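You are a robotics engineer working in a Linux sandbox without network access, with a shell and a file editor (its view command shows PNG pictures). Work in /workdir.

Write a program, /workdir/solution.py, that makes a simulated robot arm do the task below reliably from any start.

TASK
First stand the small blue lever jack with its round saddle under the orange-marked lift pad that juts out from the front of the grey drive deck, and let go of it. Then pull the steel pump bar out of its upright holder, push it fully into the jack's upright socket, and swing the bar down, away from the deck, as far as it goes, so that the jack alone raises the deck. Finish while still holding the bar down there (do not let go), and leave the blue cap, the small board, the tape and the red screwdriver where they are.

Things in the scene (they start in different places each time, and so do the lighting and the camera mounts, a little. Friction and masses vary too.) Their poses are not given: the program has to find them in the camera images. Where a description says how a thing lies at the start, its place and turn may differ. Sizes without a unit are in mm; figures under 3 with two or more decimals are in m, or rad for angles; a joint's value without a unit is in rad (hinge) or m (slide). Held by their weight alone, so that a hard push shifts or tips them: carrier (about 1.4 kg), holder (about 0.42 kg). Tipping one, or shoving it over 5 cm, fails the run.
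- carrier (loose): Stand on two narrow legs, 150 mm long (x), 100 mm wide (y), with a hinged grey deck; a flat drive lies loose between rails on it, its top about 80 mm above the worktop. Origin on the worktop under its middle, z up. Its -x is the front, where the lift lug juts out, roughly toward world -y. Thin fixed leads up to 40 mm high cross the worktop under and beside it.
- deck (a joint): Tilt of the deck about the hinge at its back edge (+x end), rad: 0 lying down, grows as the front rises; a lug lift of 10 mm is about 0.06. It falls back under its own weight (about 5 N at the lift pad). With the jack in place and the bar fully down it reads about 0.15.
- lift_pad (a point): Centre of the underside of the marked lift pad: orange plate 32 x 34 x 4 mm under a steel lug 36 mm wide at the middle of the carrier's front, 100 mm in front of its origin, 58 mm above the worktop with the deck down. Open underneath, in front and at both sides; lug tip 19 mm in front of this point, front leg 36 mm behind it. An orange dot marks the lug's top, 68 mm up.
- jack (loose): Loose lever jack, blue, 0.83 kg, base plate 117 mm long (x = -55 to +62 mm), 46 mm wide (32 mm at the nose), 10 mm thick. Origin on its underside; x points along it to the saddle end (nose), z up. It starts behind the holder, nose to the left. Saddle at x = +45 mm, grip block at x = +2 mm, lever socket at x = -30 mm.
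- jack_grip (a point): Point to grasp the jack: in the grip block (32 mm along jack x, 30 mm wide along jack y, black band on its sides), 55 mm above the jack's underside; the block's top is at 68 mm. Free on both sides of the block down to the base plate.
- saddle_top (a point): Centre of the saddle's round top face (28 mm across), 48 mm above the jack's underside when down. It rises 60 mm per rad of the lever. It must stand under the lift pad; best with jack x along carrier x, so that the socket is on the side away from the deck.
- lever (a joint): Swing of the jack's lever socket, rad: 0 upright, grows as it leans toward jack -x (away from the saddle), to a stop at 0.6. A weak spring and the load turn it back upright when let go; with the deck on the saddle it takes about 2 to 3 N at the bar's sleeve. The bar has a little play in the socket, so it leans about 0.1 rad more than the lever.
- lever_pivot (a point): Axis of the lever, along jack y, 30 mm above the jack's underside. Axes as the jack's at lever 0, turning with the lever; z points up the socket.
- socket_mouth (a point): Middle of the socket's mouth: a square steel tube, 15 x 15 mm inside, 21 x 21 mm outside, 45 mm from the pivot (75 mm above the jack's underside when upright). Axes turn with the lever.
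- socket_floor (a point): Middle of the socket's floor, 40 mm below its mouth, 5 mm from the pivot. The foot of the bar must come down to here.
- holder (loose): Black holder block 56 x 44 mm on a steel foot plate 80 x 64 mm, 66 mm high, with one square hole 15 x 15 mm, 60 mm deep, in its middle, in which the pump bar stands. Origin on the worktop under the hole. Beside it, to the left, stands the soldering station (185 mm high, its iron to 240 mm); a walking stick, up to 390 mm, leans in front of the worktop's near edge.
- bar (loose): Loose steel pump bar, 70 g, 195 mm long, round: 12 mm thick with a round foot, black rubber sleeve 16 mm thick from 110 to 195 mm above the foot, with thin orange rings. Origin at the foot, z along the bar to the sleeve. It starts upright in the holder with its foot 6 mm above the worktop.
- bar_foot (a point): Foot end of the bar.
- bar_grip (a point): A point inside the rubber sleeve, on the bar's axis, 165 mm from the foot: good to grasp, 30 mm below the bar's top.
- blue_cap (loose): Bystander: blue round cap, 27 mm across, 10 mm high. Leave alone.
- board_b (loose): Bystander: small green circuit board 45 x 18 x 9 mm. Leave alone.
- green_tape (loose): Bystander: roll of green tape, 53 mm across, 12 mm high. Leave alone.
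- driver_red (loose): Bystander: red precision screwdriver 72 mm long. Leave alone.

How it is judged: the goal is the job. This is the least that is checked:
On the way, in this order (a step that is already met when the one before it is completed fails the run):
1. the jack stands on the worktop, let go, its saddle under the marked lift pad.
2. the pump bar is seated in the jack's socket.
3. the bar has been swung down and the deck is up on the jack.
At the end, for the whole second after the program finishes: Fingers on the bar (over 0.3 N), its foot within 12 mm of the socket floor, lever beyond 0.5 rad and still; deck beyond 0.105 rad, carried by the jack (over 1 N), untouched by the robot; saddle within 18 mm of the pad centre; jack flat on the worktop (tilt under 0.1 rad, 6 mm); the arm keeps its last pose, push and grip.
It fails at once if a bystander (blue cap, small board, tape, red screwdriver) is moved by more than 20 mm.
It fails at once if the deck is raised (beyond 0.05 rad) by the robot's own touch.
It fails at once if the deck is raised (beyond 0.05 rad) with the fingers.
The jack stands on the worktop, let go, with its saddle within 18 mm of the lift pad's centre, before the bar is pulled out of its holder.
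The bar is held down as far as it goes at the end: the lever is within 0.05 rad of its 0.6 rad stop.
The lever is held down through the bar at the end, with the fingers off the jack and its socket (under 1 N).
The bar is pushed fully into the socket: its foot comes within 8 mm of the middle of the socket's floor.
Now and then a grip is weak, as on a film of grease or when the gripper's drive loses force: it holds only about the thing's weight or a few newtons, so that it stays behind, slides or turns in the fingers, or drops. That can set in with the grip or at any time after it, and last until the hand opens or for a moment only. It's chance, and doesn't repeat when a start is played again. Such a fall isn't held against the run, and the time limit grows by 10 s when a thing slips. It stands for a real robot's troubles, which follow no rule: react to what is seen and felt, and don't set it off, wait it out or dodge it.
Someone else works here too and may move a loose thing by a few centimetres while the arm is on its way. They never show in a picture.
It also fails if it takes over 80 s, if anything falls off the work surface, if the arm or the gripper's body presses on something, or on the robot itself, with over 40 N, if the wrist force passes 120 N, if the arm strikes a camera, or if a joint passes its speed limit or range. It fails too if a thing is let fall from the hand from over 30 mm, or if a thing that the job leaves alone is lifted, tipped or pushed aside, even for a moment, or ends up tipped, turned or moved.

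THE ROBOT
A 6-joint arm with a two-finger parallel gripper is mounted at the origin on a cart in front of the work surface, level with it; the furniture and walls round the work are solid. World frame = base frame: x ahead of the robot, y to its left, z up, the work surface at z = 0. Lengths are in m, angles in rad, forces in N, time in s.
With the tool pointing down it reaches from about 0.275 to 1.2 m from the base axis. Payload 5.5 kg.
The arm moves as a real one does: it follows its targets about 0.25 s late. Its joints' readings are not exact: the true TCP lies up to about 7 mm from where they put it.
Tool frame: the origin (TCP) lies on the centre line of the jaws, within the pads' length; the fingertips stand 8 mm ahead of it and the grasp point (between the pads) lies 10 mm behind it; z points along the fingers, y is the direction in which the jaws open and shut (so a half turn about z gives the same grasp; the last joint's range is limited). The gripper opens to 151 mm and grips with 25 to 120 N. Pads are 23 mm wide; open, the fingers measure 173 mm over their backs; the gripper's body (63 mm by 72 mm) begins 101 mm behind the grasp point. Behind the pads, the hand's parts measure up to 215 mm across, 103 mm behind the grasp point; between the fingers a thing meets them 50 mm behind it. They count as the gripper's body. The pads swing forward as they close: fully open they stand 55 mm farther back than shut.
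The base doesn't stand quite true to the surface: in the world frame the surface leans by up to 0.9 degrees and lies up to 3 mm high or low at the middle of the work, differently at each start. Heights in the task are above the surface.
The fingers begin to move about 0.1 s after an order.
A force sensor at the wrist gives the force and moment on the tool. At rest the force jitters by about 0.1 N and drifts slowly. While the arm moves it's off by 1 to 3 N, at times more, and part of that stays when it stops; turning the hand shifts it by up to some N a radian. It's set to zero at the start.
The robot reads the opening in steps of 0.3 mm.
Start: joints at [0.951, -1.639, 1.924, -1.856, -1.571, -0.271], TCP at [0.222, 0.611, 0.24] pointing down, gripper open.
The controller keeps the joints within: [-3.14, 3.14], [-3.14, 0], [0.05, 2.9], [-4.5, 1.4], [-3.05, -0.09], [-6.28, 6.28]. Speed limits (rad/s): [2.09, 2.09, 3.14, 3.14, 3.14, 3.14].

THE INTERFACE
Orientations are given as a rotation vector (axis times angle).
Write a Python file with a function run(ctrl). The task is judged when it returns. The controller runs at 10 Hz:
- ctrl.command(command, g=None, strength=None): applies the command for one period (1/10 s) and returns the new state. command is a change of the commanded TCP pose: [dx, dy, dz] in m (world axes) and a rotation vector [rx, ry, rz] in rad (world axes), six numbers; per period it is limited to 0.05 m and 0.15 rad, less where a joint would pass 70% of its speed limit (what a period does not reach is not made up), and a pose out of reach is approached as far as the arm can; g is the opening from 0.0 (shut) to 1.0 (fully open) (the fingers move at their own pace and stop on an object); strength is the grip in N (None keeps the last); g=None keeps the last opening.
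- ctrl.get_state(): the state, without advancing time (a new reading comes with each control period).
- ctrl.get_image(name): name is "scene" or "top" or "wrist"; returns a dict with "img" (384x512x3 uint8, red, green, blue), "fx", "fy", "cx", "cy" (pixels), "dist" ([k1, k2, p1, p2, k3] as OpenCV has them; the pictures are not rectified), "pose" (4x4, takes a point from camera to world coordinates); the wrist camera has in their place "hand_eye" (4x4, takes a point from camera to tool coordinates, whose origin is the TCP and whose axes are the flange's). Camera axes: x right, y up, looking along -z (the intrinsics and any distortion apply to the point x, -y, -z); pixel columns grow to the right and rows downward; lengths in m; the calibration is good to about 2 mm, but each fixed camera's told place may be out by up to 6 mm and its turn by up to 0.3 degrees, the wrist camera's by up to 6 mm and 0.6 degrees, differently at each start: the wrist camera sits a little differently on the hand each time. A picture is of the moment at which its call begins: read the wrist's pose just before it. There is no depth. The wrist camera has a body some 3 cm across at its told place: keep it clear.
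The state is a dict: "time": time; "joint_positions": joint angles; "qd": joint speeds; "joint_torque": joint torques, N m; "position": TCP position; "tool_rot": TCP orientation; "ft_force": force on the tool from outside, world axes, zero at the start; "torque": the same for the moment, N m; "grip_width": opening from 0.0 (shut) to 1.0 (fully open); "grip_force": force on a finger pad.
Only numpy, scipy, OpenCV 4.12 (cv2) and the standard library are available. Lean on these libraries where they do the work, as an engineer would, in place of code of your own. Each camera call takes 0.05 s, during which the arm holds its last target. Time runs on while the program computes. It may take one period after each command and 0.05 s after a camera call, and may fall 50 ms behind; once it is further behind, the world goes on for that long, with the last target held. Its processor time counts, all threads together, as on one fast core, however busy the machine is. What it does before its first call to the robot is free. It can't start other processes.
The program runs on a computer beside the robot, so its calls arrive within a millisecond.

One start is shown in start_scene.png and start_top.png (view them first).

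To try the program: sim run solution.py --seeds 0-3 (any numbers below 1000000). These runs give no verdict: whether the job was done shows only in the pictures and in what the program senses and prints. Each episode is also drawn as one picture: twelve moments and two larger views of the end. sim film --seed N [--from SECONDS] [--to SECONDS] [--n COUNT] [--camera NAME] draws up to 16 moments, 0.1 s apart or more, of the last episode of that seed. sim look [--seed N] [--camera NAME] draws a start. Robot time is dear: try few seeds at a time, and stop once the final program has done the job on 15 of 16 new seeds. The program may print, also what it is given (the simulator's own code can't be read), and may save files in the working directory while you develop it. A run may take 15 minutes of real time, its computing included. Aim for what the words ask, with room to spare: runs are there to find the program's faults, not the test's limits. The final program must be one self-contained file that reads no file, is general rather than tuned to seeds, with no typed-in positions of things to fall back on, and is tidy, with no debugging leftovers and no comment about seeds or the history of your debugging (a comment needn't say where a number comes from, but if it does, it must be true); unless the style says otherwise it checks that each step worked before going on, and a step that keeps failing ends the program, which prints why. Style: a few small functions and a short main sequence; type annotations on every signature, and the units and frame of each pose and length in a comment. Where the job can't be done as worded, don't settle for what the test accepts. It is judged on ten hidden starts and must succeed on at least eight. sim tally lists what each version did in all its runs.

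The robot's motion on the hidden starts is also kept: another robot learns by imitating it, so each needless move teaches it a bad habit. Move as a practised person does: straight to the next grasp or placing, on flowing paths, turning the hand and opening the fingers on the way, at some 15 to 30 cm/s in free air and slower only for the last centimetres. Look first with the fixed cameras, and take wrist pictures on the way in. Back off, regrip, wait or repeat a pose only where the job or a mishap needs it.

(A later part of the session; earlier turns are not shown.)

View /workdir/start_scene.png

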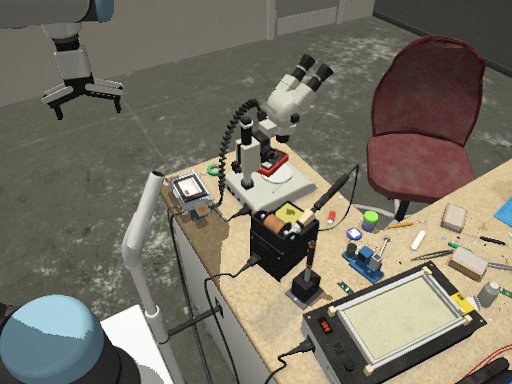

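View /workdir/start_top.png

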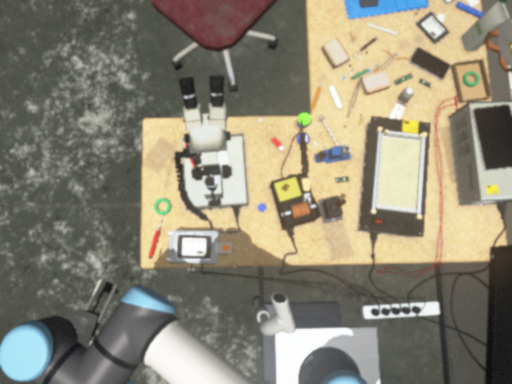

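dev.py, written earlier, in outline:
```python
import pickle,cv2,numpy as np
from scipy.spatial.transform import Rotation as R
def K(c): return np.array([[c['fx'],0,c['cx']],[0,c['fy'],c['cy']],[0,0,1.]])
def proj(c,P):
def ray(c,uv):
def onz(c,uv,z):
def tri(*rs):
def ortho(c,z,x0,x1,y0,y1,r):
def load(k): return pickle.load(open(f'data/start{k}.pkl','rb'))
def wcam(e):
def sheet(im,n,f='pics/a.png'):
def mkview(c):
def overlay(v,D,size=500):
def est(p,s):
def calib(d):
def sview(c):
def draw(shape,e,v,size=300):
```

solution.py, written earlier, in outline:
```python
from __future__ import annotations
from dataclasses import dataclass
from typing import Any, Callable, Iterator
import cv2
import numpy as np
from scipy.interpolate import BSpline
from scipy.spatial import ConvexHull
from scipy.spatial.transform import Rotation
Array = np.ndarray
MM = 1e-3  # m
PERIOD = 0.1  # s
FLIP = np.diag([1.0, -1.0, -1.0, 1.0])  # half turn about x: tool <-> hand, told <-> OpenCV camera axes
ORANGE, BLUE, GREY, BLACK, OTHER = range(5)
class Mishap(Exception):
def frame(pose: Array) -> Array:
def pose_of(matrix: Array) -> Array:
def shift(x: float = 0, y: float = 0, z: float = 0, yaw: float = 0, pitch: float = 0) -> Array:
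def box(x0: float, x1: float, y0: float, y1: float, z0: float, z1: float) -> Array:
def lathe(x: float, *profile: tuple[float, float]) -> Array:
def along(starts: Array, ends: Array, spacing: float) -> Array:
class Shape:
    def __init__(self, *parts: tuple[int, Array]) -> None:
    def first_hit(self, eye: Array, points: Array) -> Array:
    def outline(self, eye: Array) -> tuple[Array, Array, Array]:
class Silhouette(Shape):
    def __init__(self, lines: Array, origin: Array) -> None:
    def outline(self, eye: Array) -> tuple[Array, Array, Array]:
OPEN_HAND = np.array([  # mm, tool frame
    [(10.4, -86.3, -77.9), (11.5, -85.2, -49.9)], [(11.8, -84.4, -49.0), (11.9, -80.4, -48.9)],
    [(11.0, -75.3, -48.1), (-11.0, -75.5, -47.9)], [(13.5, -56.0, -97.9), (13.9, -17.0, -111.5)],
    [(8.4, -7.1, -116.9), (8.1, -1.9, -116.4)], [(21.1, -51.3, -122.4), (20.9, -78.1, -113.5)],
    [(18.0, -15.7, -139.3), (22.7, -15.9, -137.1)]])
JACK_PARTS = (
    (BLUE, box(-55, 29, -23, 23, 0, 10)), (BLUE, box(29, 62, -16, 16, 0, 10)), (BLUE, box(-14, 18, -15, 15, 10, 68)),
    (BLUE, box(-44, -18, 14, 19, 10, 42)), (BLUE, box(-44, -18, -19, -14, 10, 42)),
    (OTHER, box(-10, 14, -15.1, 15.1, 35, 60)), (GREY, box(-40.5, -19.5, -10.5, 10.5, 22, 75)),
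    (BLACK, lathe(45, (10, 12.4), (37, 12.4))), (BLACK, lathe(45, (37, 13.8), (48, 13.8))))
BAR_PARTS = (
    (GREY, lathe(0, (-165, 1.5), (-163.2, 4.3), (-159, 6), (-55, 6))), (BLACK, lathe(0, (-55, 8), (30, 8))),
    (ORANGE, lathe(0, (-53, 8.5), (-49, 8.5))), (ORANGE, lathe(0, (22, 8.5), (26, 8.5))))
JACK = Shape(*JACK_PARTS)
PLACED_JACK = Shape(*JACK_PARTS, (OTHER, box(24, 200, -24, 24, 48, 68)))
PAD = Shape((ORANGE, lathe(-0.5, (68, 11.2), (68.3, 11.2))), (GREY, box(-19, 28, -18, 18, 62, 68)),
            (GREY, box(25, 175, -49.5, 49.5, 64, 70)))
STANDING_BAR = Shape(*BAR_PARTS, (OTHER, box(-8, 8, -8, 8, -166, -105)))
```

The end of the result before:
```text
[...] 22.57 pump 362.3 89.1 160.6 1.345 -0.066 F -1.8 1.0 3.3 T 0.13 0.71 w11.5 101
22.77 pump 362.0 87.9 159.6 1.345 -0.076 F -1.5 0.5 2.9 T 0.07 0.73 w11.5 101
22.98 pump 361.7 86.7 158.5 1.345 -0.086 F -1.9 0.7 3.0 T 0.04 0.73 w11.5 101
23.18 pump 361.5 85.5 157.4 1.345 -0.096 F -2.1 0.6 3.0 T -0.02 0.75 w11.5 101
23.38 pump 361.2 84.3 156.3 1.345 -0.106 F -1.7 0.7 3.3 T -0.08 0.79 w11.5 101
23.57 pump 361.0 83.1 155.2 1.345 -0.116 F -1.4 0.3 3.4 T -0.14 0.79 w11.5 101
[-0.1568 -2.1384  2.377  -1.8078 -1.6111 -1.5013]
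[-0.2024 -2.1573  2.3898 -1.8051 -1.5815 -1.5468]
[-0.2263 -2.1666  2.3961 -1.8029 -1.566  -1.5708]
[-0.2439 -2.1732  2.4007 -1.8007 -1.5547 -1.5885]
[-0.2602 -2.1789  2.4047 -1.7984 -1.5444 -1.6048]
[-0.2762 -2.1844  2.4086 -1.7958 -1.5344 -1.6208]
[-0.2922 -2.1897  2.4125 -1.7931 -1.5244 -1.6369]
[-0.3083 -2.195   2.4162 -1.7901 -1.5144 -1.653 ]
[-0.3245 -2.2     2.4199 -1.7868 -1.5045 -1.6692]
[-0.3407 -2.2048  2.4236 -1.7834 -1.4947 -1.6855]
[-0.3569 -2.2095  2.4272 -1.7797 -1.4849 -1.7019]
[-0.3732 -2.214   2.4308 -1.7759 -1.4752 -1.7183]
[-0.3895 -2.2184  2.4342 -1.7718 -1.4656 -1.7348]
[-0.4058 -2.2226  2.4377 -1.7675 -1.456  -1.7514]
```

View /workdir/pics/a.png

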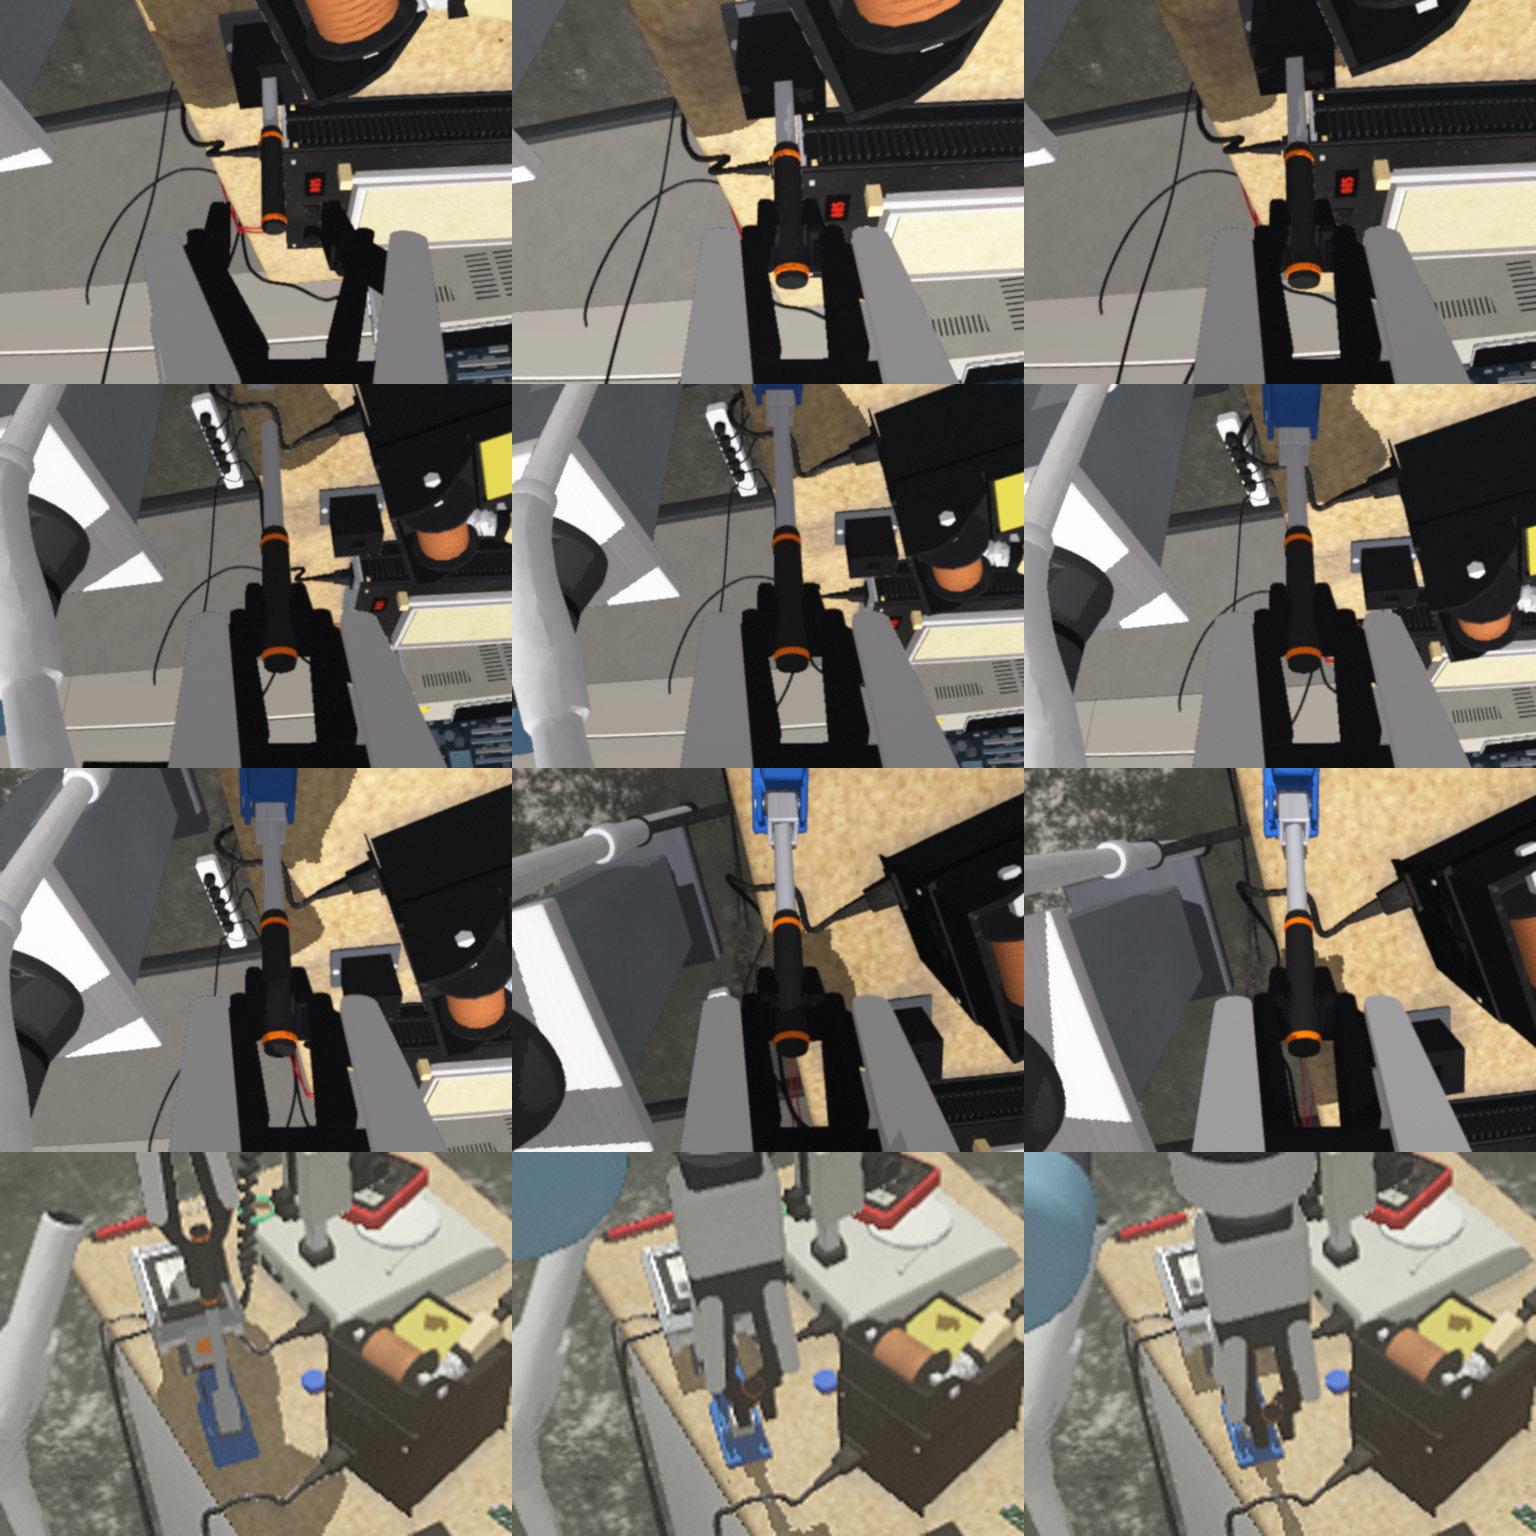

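```bash
cd /workdir; cat > lever.py <<'E'
from dev import *;import solution as S,sys
from solution import *
L=pickle.load(open(f'data/run{sys.argv[1]}.pkl','rb'));M=S.wrist_mount(L[0]['wrist'])
def hand(e):
    H=np.eye(4);H[:3,:3]=R.from_rotvec(e['s']['tool_rot']).as_matrix();H[:3,3]=e['s']['position'];return H@F4
P=[e for e in L if 'pump' in e['tag']];J=S.frame(P[0]['b']['jack'][0]);ims=[]
# gravity moment per sin(pitch) from the free carry
fr=[e for e in L if 'insert_bar' in e['tag']];fr=fr[len(fr)//2-3:len(fr)//2+3];F0=np.mean([e['s']['ft_force'] for e in fr],0)
g=np.mean([e['s']['torque']@J[:3,1]/np.sin(pose_of(hand(e))[4]) for e in fr]);print(g,F0)
base=Shape(*JACK_PARTS[:6],(OTHER,box(-75,-18,-13,13,15,90)))
sock=Shape((GREY,box(-10.5,10.5,-10.5,10.5,-5,45)),(OTHER,box(-8,8,-8,8,40,100)))
for e in P:
    H=hand(e);s=e['s'];piv=(J@[-.03,0,.03,1])[:3];sen=(H@[0,0,.2745,1])[:3];F=s['ft_force']-F0
    T=s['torque']@J[:3,1]-g*np.sin(pose_of(H)[4]);lean=-pose_of(H@frame(e['b']['held'][0]))[4]
    o=f"{s['time']:.2f} lean {lean:.3f} Tsens {T:.2f} Mpiv {T+np.cross(sen-piv,F)@J[:3,1]:.2f} F {(F@J[:3,:3]).round(1)}"
    if 'wrist' in e:
        v=View(e['wrist'],H@M);j=fit(base,guess(P[0]['b']['jack'][0],.003,.003,.002,.02,.05,.01),v,(8,5,3));h=fit(HELD_BAR,guess(e['b']['held'][0],.002,.001,.002,.001,.02,.01),View(e['wrist'],M))
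        o+=f" jack {pose_of(np.linalg.inv(J)@j.frame)[[0,1,2,4]]*1e3} {j.score:.2f} held {h.pose[[0,2,4]]*1e3}";ims.append(cv2.resize(e['wrist']['img'][:110,220:330],(330,330),interpolation=cv2.INTER_CUBIC))
    print(o)
sheet(ims[-20:],5)
E
python3 lever.py 90242
```

View /workdir/pics/a.png

```text
-3.4832546954063903 [-0.3154  0.2402 -0.7563]
19.12 lean 0.001 Tsens 2.51 Mpiv 0.83 F [ 0.3  1.1 11.8]
19.23 lean 0.013 Tsens 1.15 Mpiv 0.71 F [1.  0.8 5.7] jack [ 0.6499  0.7329 -0.3205  8.1027] 0.82 held [  -2.7009   10.9324 -611.6147]
19.38 lean 0.051 Tsens -0.04 Mpiv 0.06 F [-0.3  0.5 -1.6]
19.48 lean 0.084 Tsens -0.05 Mpiv 0.09 F [ 0.2  0.4 -0.6] jack [ 0.7222  0.6973 -0.3246  7.5333] 0.80 held [  -3.107    11.4597 -633.1191]
19.62 lean 0.137 Tsens -0.53 Mpiv 0.35 F [ 2.1  0.  -0.2]
19.73 lean 0.174 Tsens -0.74 Mpiv 0.02 F [ 1.8  0.5 -0.1] jack [ 0.8972  0.6426 -0.4001  4.9333] 0.92 held [   0.2078   10.365  -636.1865]
19.88 lean 0.230 Tsens -0.70 Mpiv -0.38 F [ 0.6  0.6 -1.2]
19.98 lean 0.266 Tsens -0.69 Mpiv -0.26 F [ 1.  -0.6  0.1] jack [ 1.2205  0.5841 -0.3113 -3.7888] 0.89 held [  -0.2822   11.0437 -659.7856]
20.12 lean 0.322 Tsens -0.66 Mpiv -0.26 F [ 1.  -0.8  0.4]
20.23 lean 0.359 Tsens -1.13 Mpiv 0.08 F [2.9 0.6 1.2] jack [  1.7647   0.5716  -0.4211 -17.9833] 0.95 held [   0.3593   10.1994 -631.4738]
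20.38 lean 0.415 Tsens -1.03 Mpiv 0.03 F [ 2.5 -1.1  1.4]
20.48 lean 0.451 Tsens -0.93 Mpiv 0.11 F [ 2.3 -0.4  2. ] jack [  1.4183   0.6265  -0.3211 -13.0745] 0.91 held [   0.3164   10.2703 -631.6521]
20.62 lean 0.500 Tsens -0.78 Mpiv -0.03 F [ 1.6 -0.7  1.7]
20.73 lean 0.527 Tsens -0.62 Mpiv 0.19 F [1.6 0.4 2.1] jack [ 1.1062  0.4954 -0.3248 -6.1241] 0.88 held [  -2.6374   11.4107 -625.7625]
20.88 lean 0.567 Tsens -0.46 Mpiv 0.09 F [ 0.7 -0.1  3.4]
20.98 lean 0.589 Tsens -0.39 Mpiv 0.02 F [ 0.4 -0.3  3.1] jack [ 1.0703  0.5214 -0.2736 -5.4929] 0.93 held [   0.235    10.4022 -631.3379]
21.18 lean 0.618 Tsens -0.39 Mpiv 0.19 F [0.5 0.8 3.7] jack [ 0.8478  0.5467 -0.3446 -5.3524] 0.93 held [   0.1783   10.2946 -629.8906]
21.38 lean 0.634 Tsens -0.34 Mpiv 0.45 F [0.9 1.5 4.1] jack [ 0.6758  0.5231 -0.3324 -5.8209] 0.93 held [   0.0364   10.5485 -630.0397]
21.57 lean 0.645 Tsens -0.29 Mpiv 0.56 F [1.2 1.4 3.4] jack [ 0.7145  0.5377 -0.3993 -6.8019] 0.93 held [   0.1203   10.4038 -630.2018]
21.77 lean 0.655 Tsens -0.27 Mpiv 0.62 F [1.2 1.1 3.6] jack [ 0.5418  0.541  -0.4293 -7.7053] 0.93 held [   0.0917   10.3047 -629.2941]
21.98 lean 0.665 Tsens -0.25 Mpiv 0.44 F [0.6 1.5 4. ] jack [ 0.3102  0.5692 -0.423  -7.4653] 0.93 held [   0.1099   10.2502 -628.5863]
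22.18 lean 0.675 Tsens -0.25 Mpiv 0.36 F [0.4 1.3 3.6] jack [ 0.3717  0.6292 -0.4211 -7.5706] 0.93 held [   0.0958   10.2625 -628.9572]
22.38 lean 0.685 Tsens -0.23 Mpiv 0.68 F [1.1 1.5 3.9] jack [-0.0333  0.6608 -0.3737 -7.6058] 0.86 held [   0.1081   10.2501 -628.6139]
22.57 lean 0.695 Tsens -0.20 Mpiv 0.49 F [0.4 1.6 4.1] jack [ 0.3841  0.7288 -0.449  -7.368 ] 0.87 held [   0.0995   10.2397 -628.5967]
22.77 lean 0.705 Tsens -0.17 Mpiv 0.30 F [-0.   1.3  3.7] jack [ 2.1286  0.7023 -0.4566 -3.2211] 0.87 held [   0.0611   10.1892 -628.3993]
22.98 lean 0.715 Tsens -0.18 Mpiv 0.38 F [0.1 1.7 3.7] jack [ 2.2341  0.7096 -0.4526 -3.7972] 0.88 held [   0.054    10.1626 -628.159 ]
23.18 lean 0.725 Tsens -0.15 Mpiv 0.36 F [-0.   1.9  3.7] jack [ 1.7044  0.7614 -0.4527 -4.0099] 0.75 held [   0.0796   10.2017 -628.453 ]
23.38 lean 0.735 Tsens -0.12 Mpiv 0.50 F [0.1 1.5 4. ] jack [ 1.5686  0.7568 -0.4645 -5.0341] 0.88 held [   0.0781   10.1577 -628.2293]
23.57 lean 0.745 Tsens -0.09 Mpiv 0.45 F [-0.2  1.   4.1]
```

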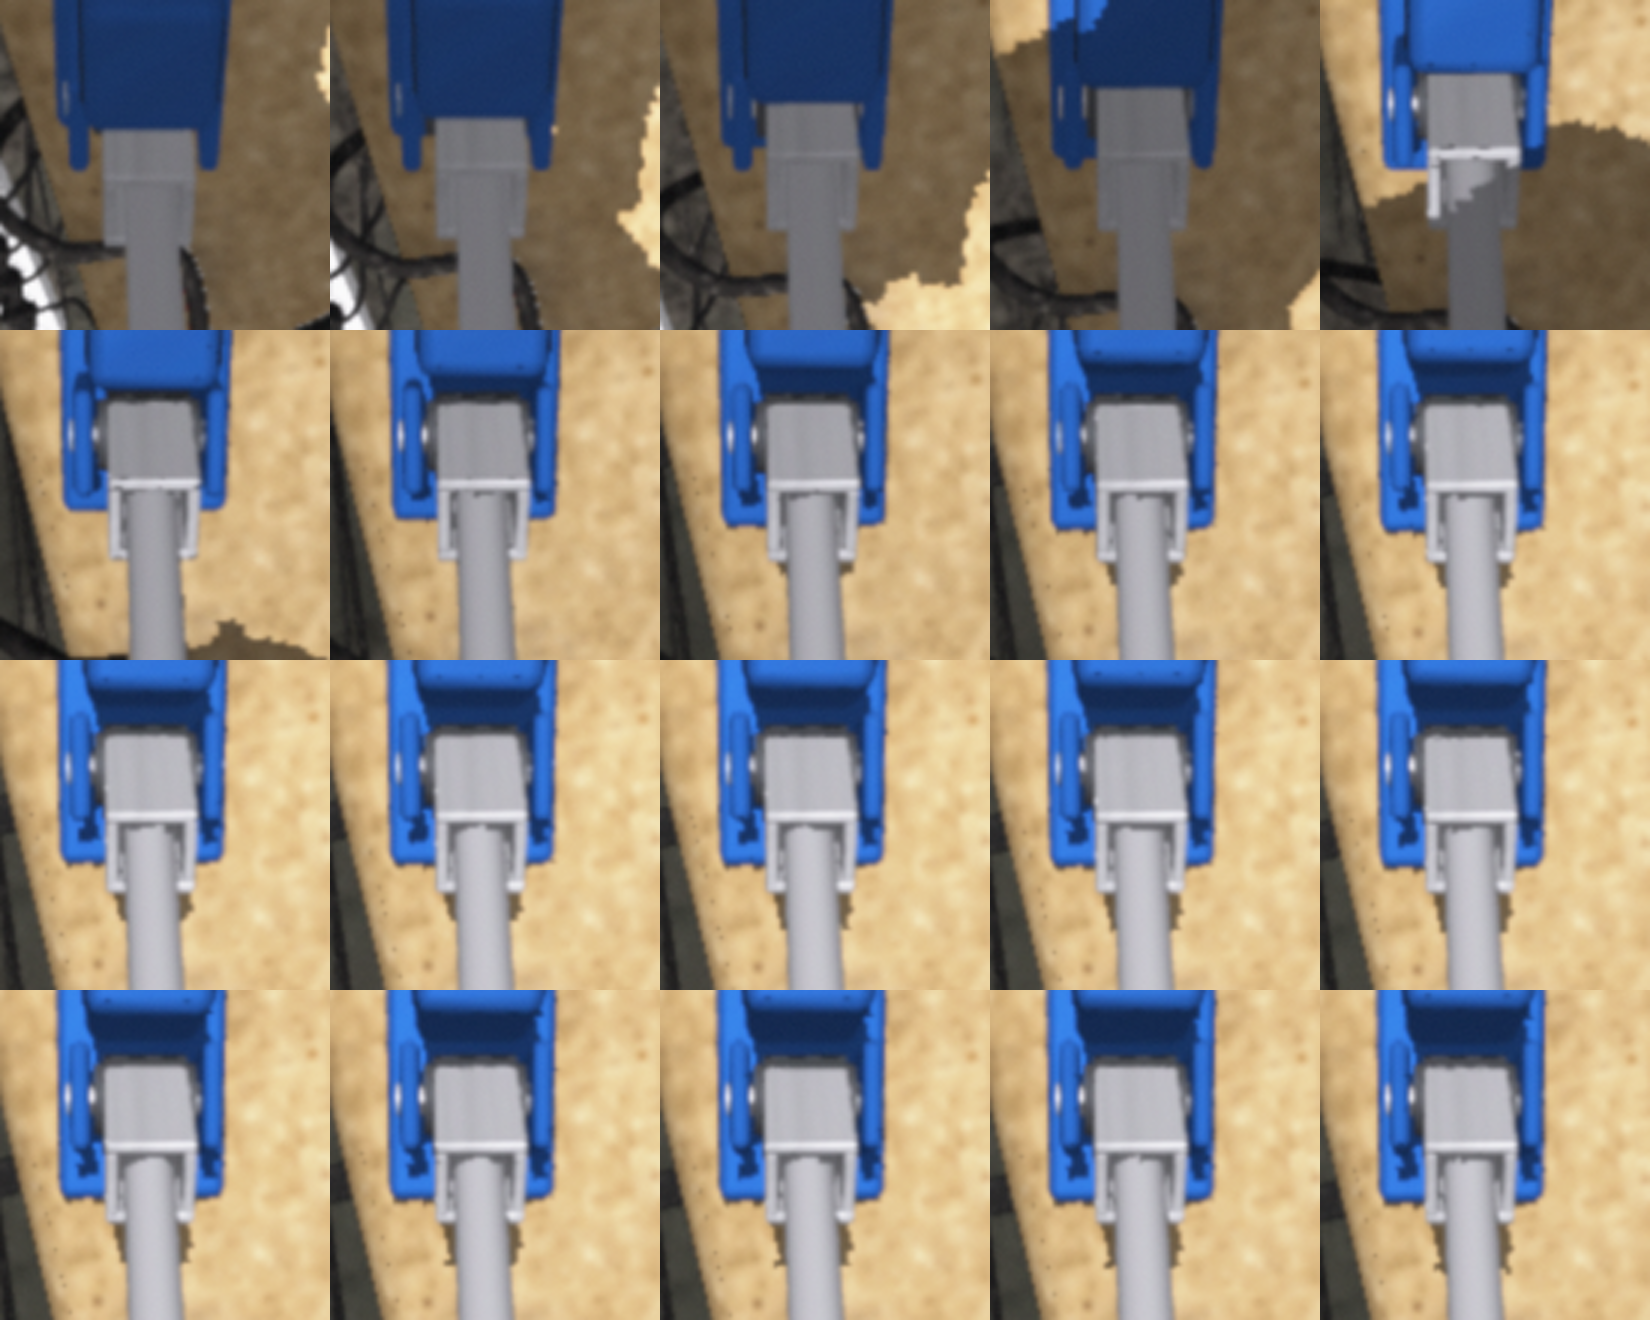

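```bash
cd /workdir; cat > bardims.py <<'E'
from dev import *;import solution as S,sys
from solution import *
from scipy.optimize import least_squares
L=pickle.load(open('data/run90242.pkl','rb'));M=S.wrist_mount(L[0]['wrist']);X=pickle.load(open('data/ex0.pkl','rb'))
def hand(e):
    H=np.eye(4);H[:3,:3]=R.from_rotvec(e['s']['tool_rot']).as_matrix();H[:3,3]=e['s']['position'];return H@F4
A=[View(e['wrist'],hand(e)@M) for e in L if 'wrist' in e and 12<e['s']['time']<13.9]
B=[View(e['wrist'],hand(e)@M) for e in X if 'wrist' in e and (25<e['s']['time']<26.3 or 3.7<e['s']['time']<4.2)]
ims=[]
for v in A+B:
    e=fit(STANDING_BAR,guess(np.array([.452,-.05,.172,1.347,0,0]),.005,.005,.005,.001,.03,.03),v);print(e.pose,e.score,np.sqrt(np.diag(e.covariance)));ims.append(draw(STANDING_BAR,e,v,450))
e=[e for e in L if 'wrist' in e and 15.3<e['s']['time']<16.6]
for q in e[:4]:
    v=View(q['wrist'],M);f=fit(Shape(*BAR_PARTS),guess(q['b']['held'][0],.005,.005,.005,.001,.03,.03),v);print(f.pose,f.score,np.sqrt(np.diag(f.covariance)))
ims.append(draw(Shape(*BAR_PARTS),f,v,450))
sheet(ims[:15]+ims[-1:],4)
im=e[3]['wrist']['img'];cv2.imwrite('pics/b.png',cv2.resize((255*(im[20:300,235:315]/255.)**.6).astype('u1'),None,fx=6,fy=6,interpolation=cv2.INTER_CUBIC)[:,:,::-1].transpose(1,0,2))
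E
python3 bardims.py
```

View /workdir/pics/a.png

View /workdir/pics/b.png

```text
[ 0.4519 -0.049   0.1729  1.347  -0.014   0.0014] 0.5275422517378554 [0.0003 0.0036 0.0029 0.001  0.0165 0.0055]
[ 0.452  -0.0499  0.1721  1.347  -0.0184  0.0017] 0.6165671565625638 [0.0004 0.0032 0.0026 0.001  0.0159 0.0047]
[ 0.4519 -0.051   0.1711  1.347  -0.0218  0.0016] 0.6936147186147186 [0.0005 0.0027 0.0021 0.001  0.0165 0.0037]
[ 0.4519 -0.0519  0.1708  1.347  -0.0292 -0.0004] 0.7104468599033815 [0.0005 0.0023 0.0017 0.001  0.0169 0.0032]
[ 0.4522 -0.0512  0.1717  1.347  -0.0277 -0.0007] 0.6782910628019323 [0.0004 0.0021 0.0014 0.001  0.0175 0.003 ]
[ 0.4523 -0.0519  0.1719  1.347  -0.0411  0.0001] 0.6728151075977163 [0.0004 0.0019 0.0012 0.001  0.0159 0.0029]
[ 0.4507 -0.0505  0.1698  1.347   0.038   0.0044] 0.5656114718614719 [0.0006 0.0023 0.004  0.001  0.0151 0.0057]
[ 0.4502 -0.0478  0.1705  1.347   0.0137  0.0016] 0.3147315969674737 [0.0012 0.0021 0.0043 0.001  0.019  0.0079]
[ 0.452  -0.05    0.171   1.347   0.0018 -0.0043] 0.27214397496087633 [0.0003 0.0031 0.0035 0.001  0.0268 0.0075]
[ 0.4514 -0.0502  0.1686  1.347   0.0009 -0.0021] 0.6548343475321162 [0.0005 0.0024 0.0035 0.001  0.0149 0.0044]
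[ 0.451  -0.0491  0.1691  1.347   0.0007 -0.0007] 0.6616799292661363 [0.0007 0.0018 0.0035 0.001  0.0098 0.0045]
[ 0.4512 -0.0474  0.1694  1.347   0.0006  0.0005] 0.694663480684986 [0.0009 0.0012 0.0036 0.001  0.0096 0.0055]
[-0.0005 -0.0005  0.0093  0.0004 -0.6357  0.0043] 0.6868179377684548 [0.0008 0.0002 0.0015 0.001  0.0079 0.0019]
[-0.0007 -0.0006  0.0089  0.0004 -0.6367  0.0046] 0.7024429377684548 [0.0008 0.0002 0.0015 0.001  0.0082 0.0019]
[-0.0007 -0.0006  0.0088  0.0006 -0.637   0.0044] 0.6410401683148536 [0.0008 0.0002 0.0016 0.001  0.0083 0.0019]
[-0.0007 -0.0005  0.0091  0.0006 -0.638   0.0043] 0.6604328988113076 [0.0008 0.0002 0.0016 0.001  0.0084 0.0019]
```

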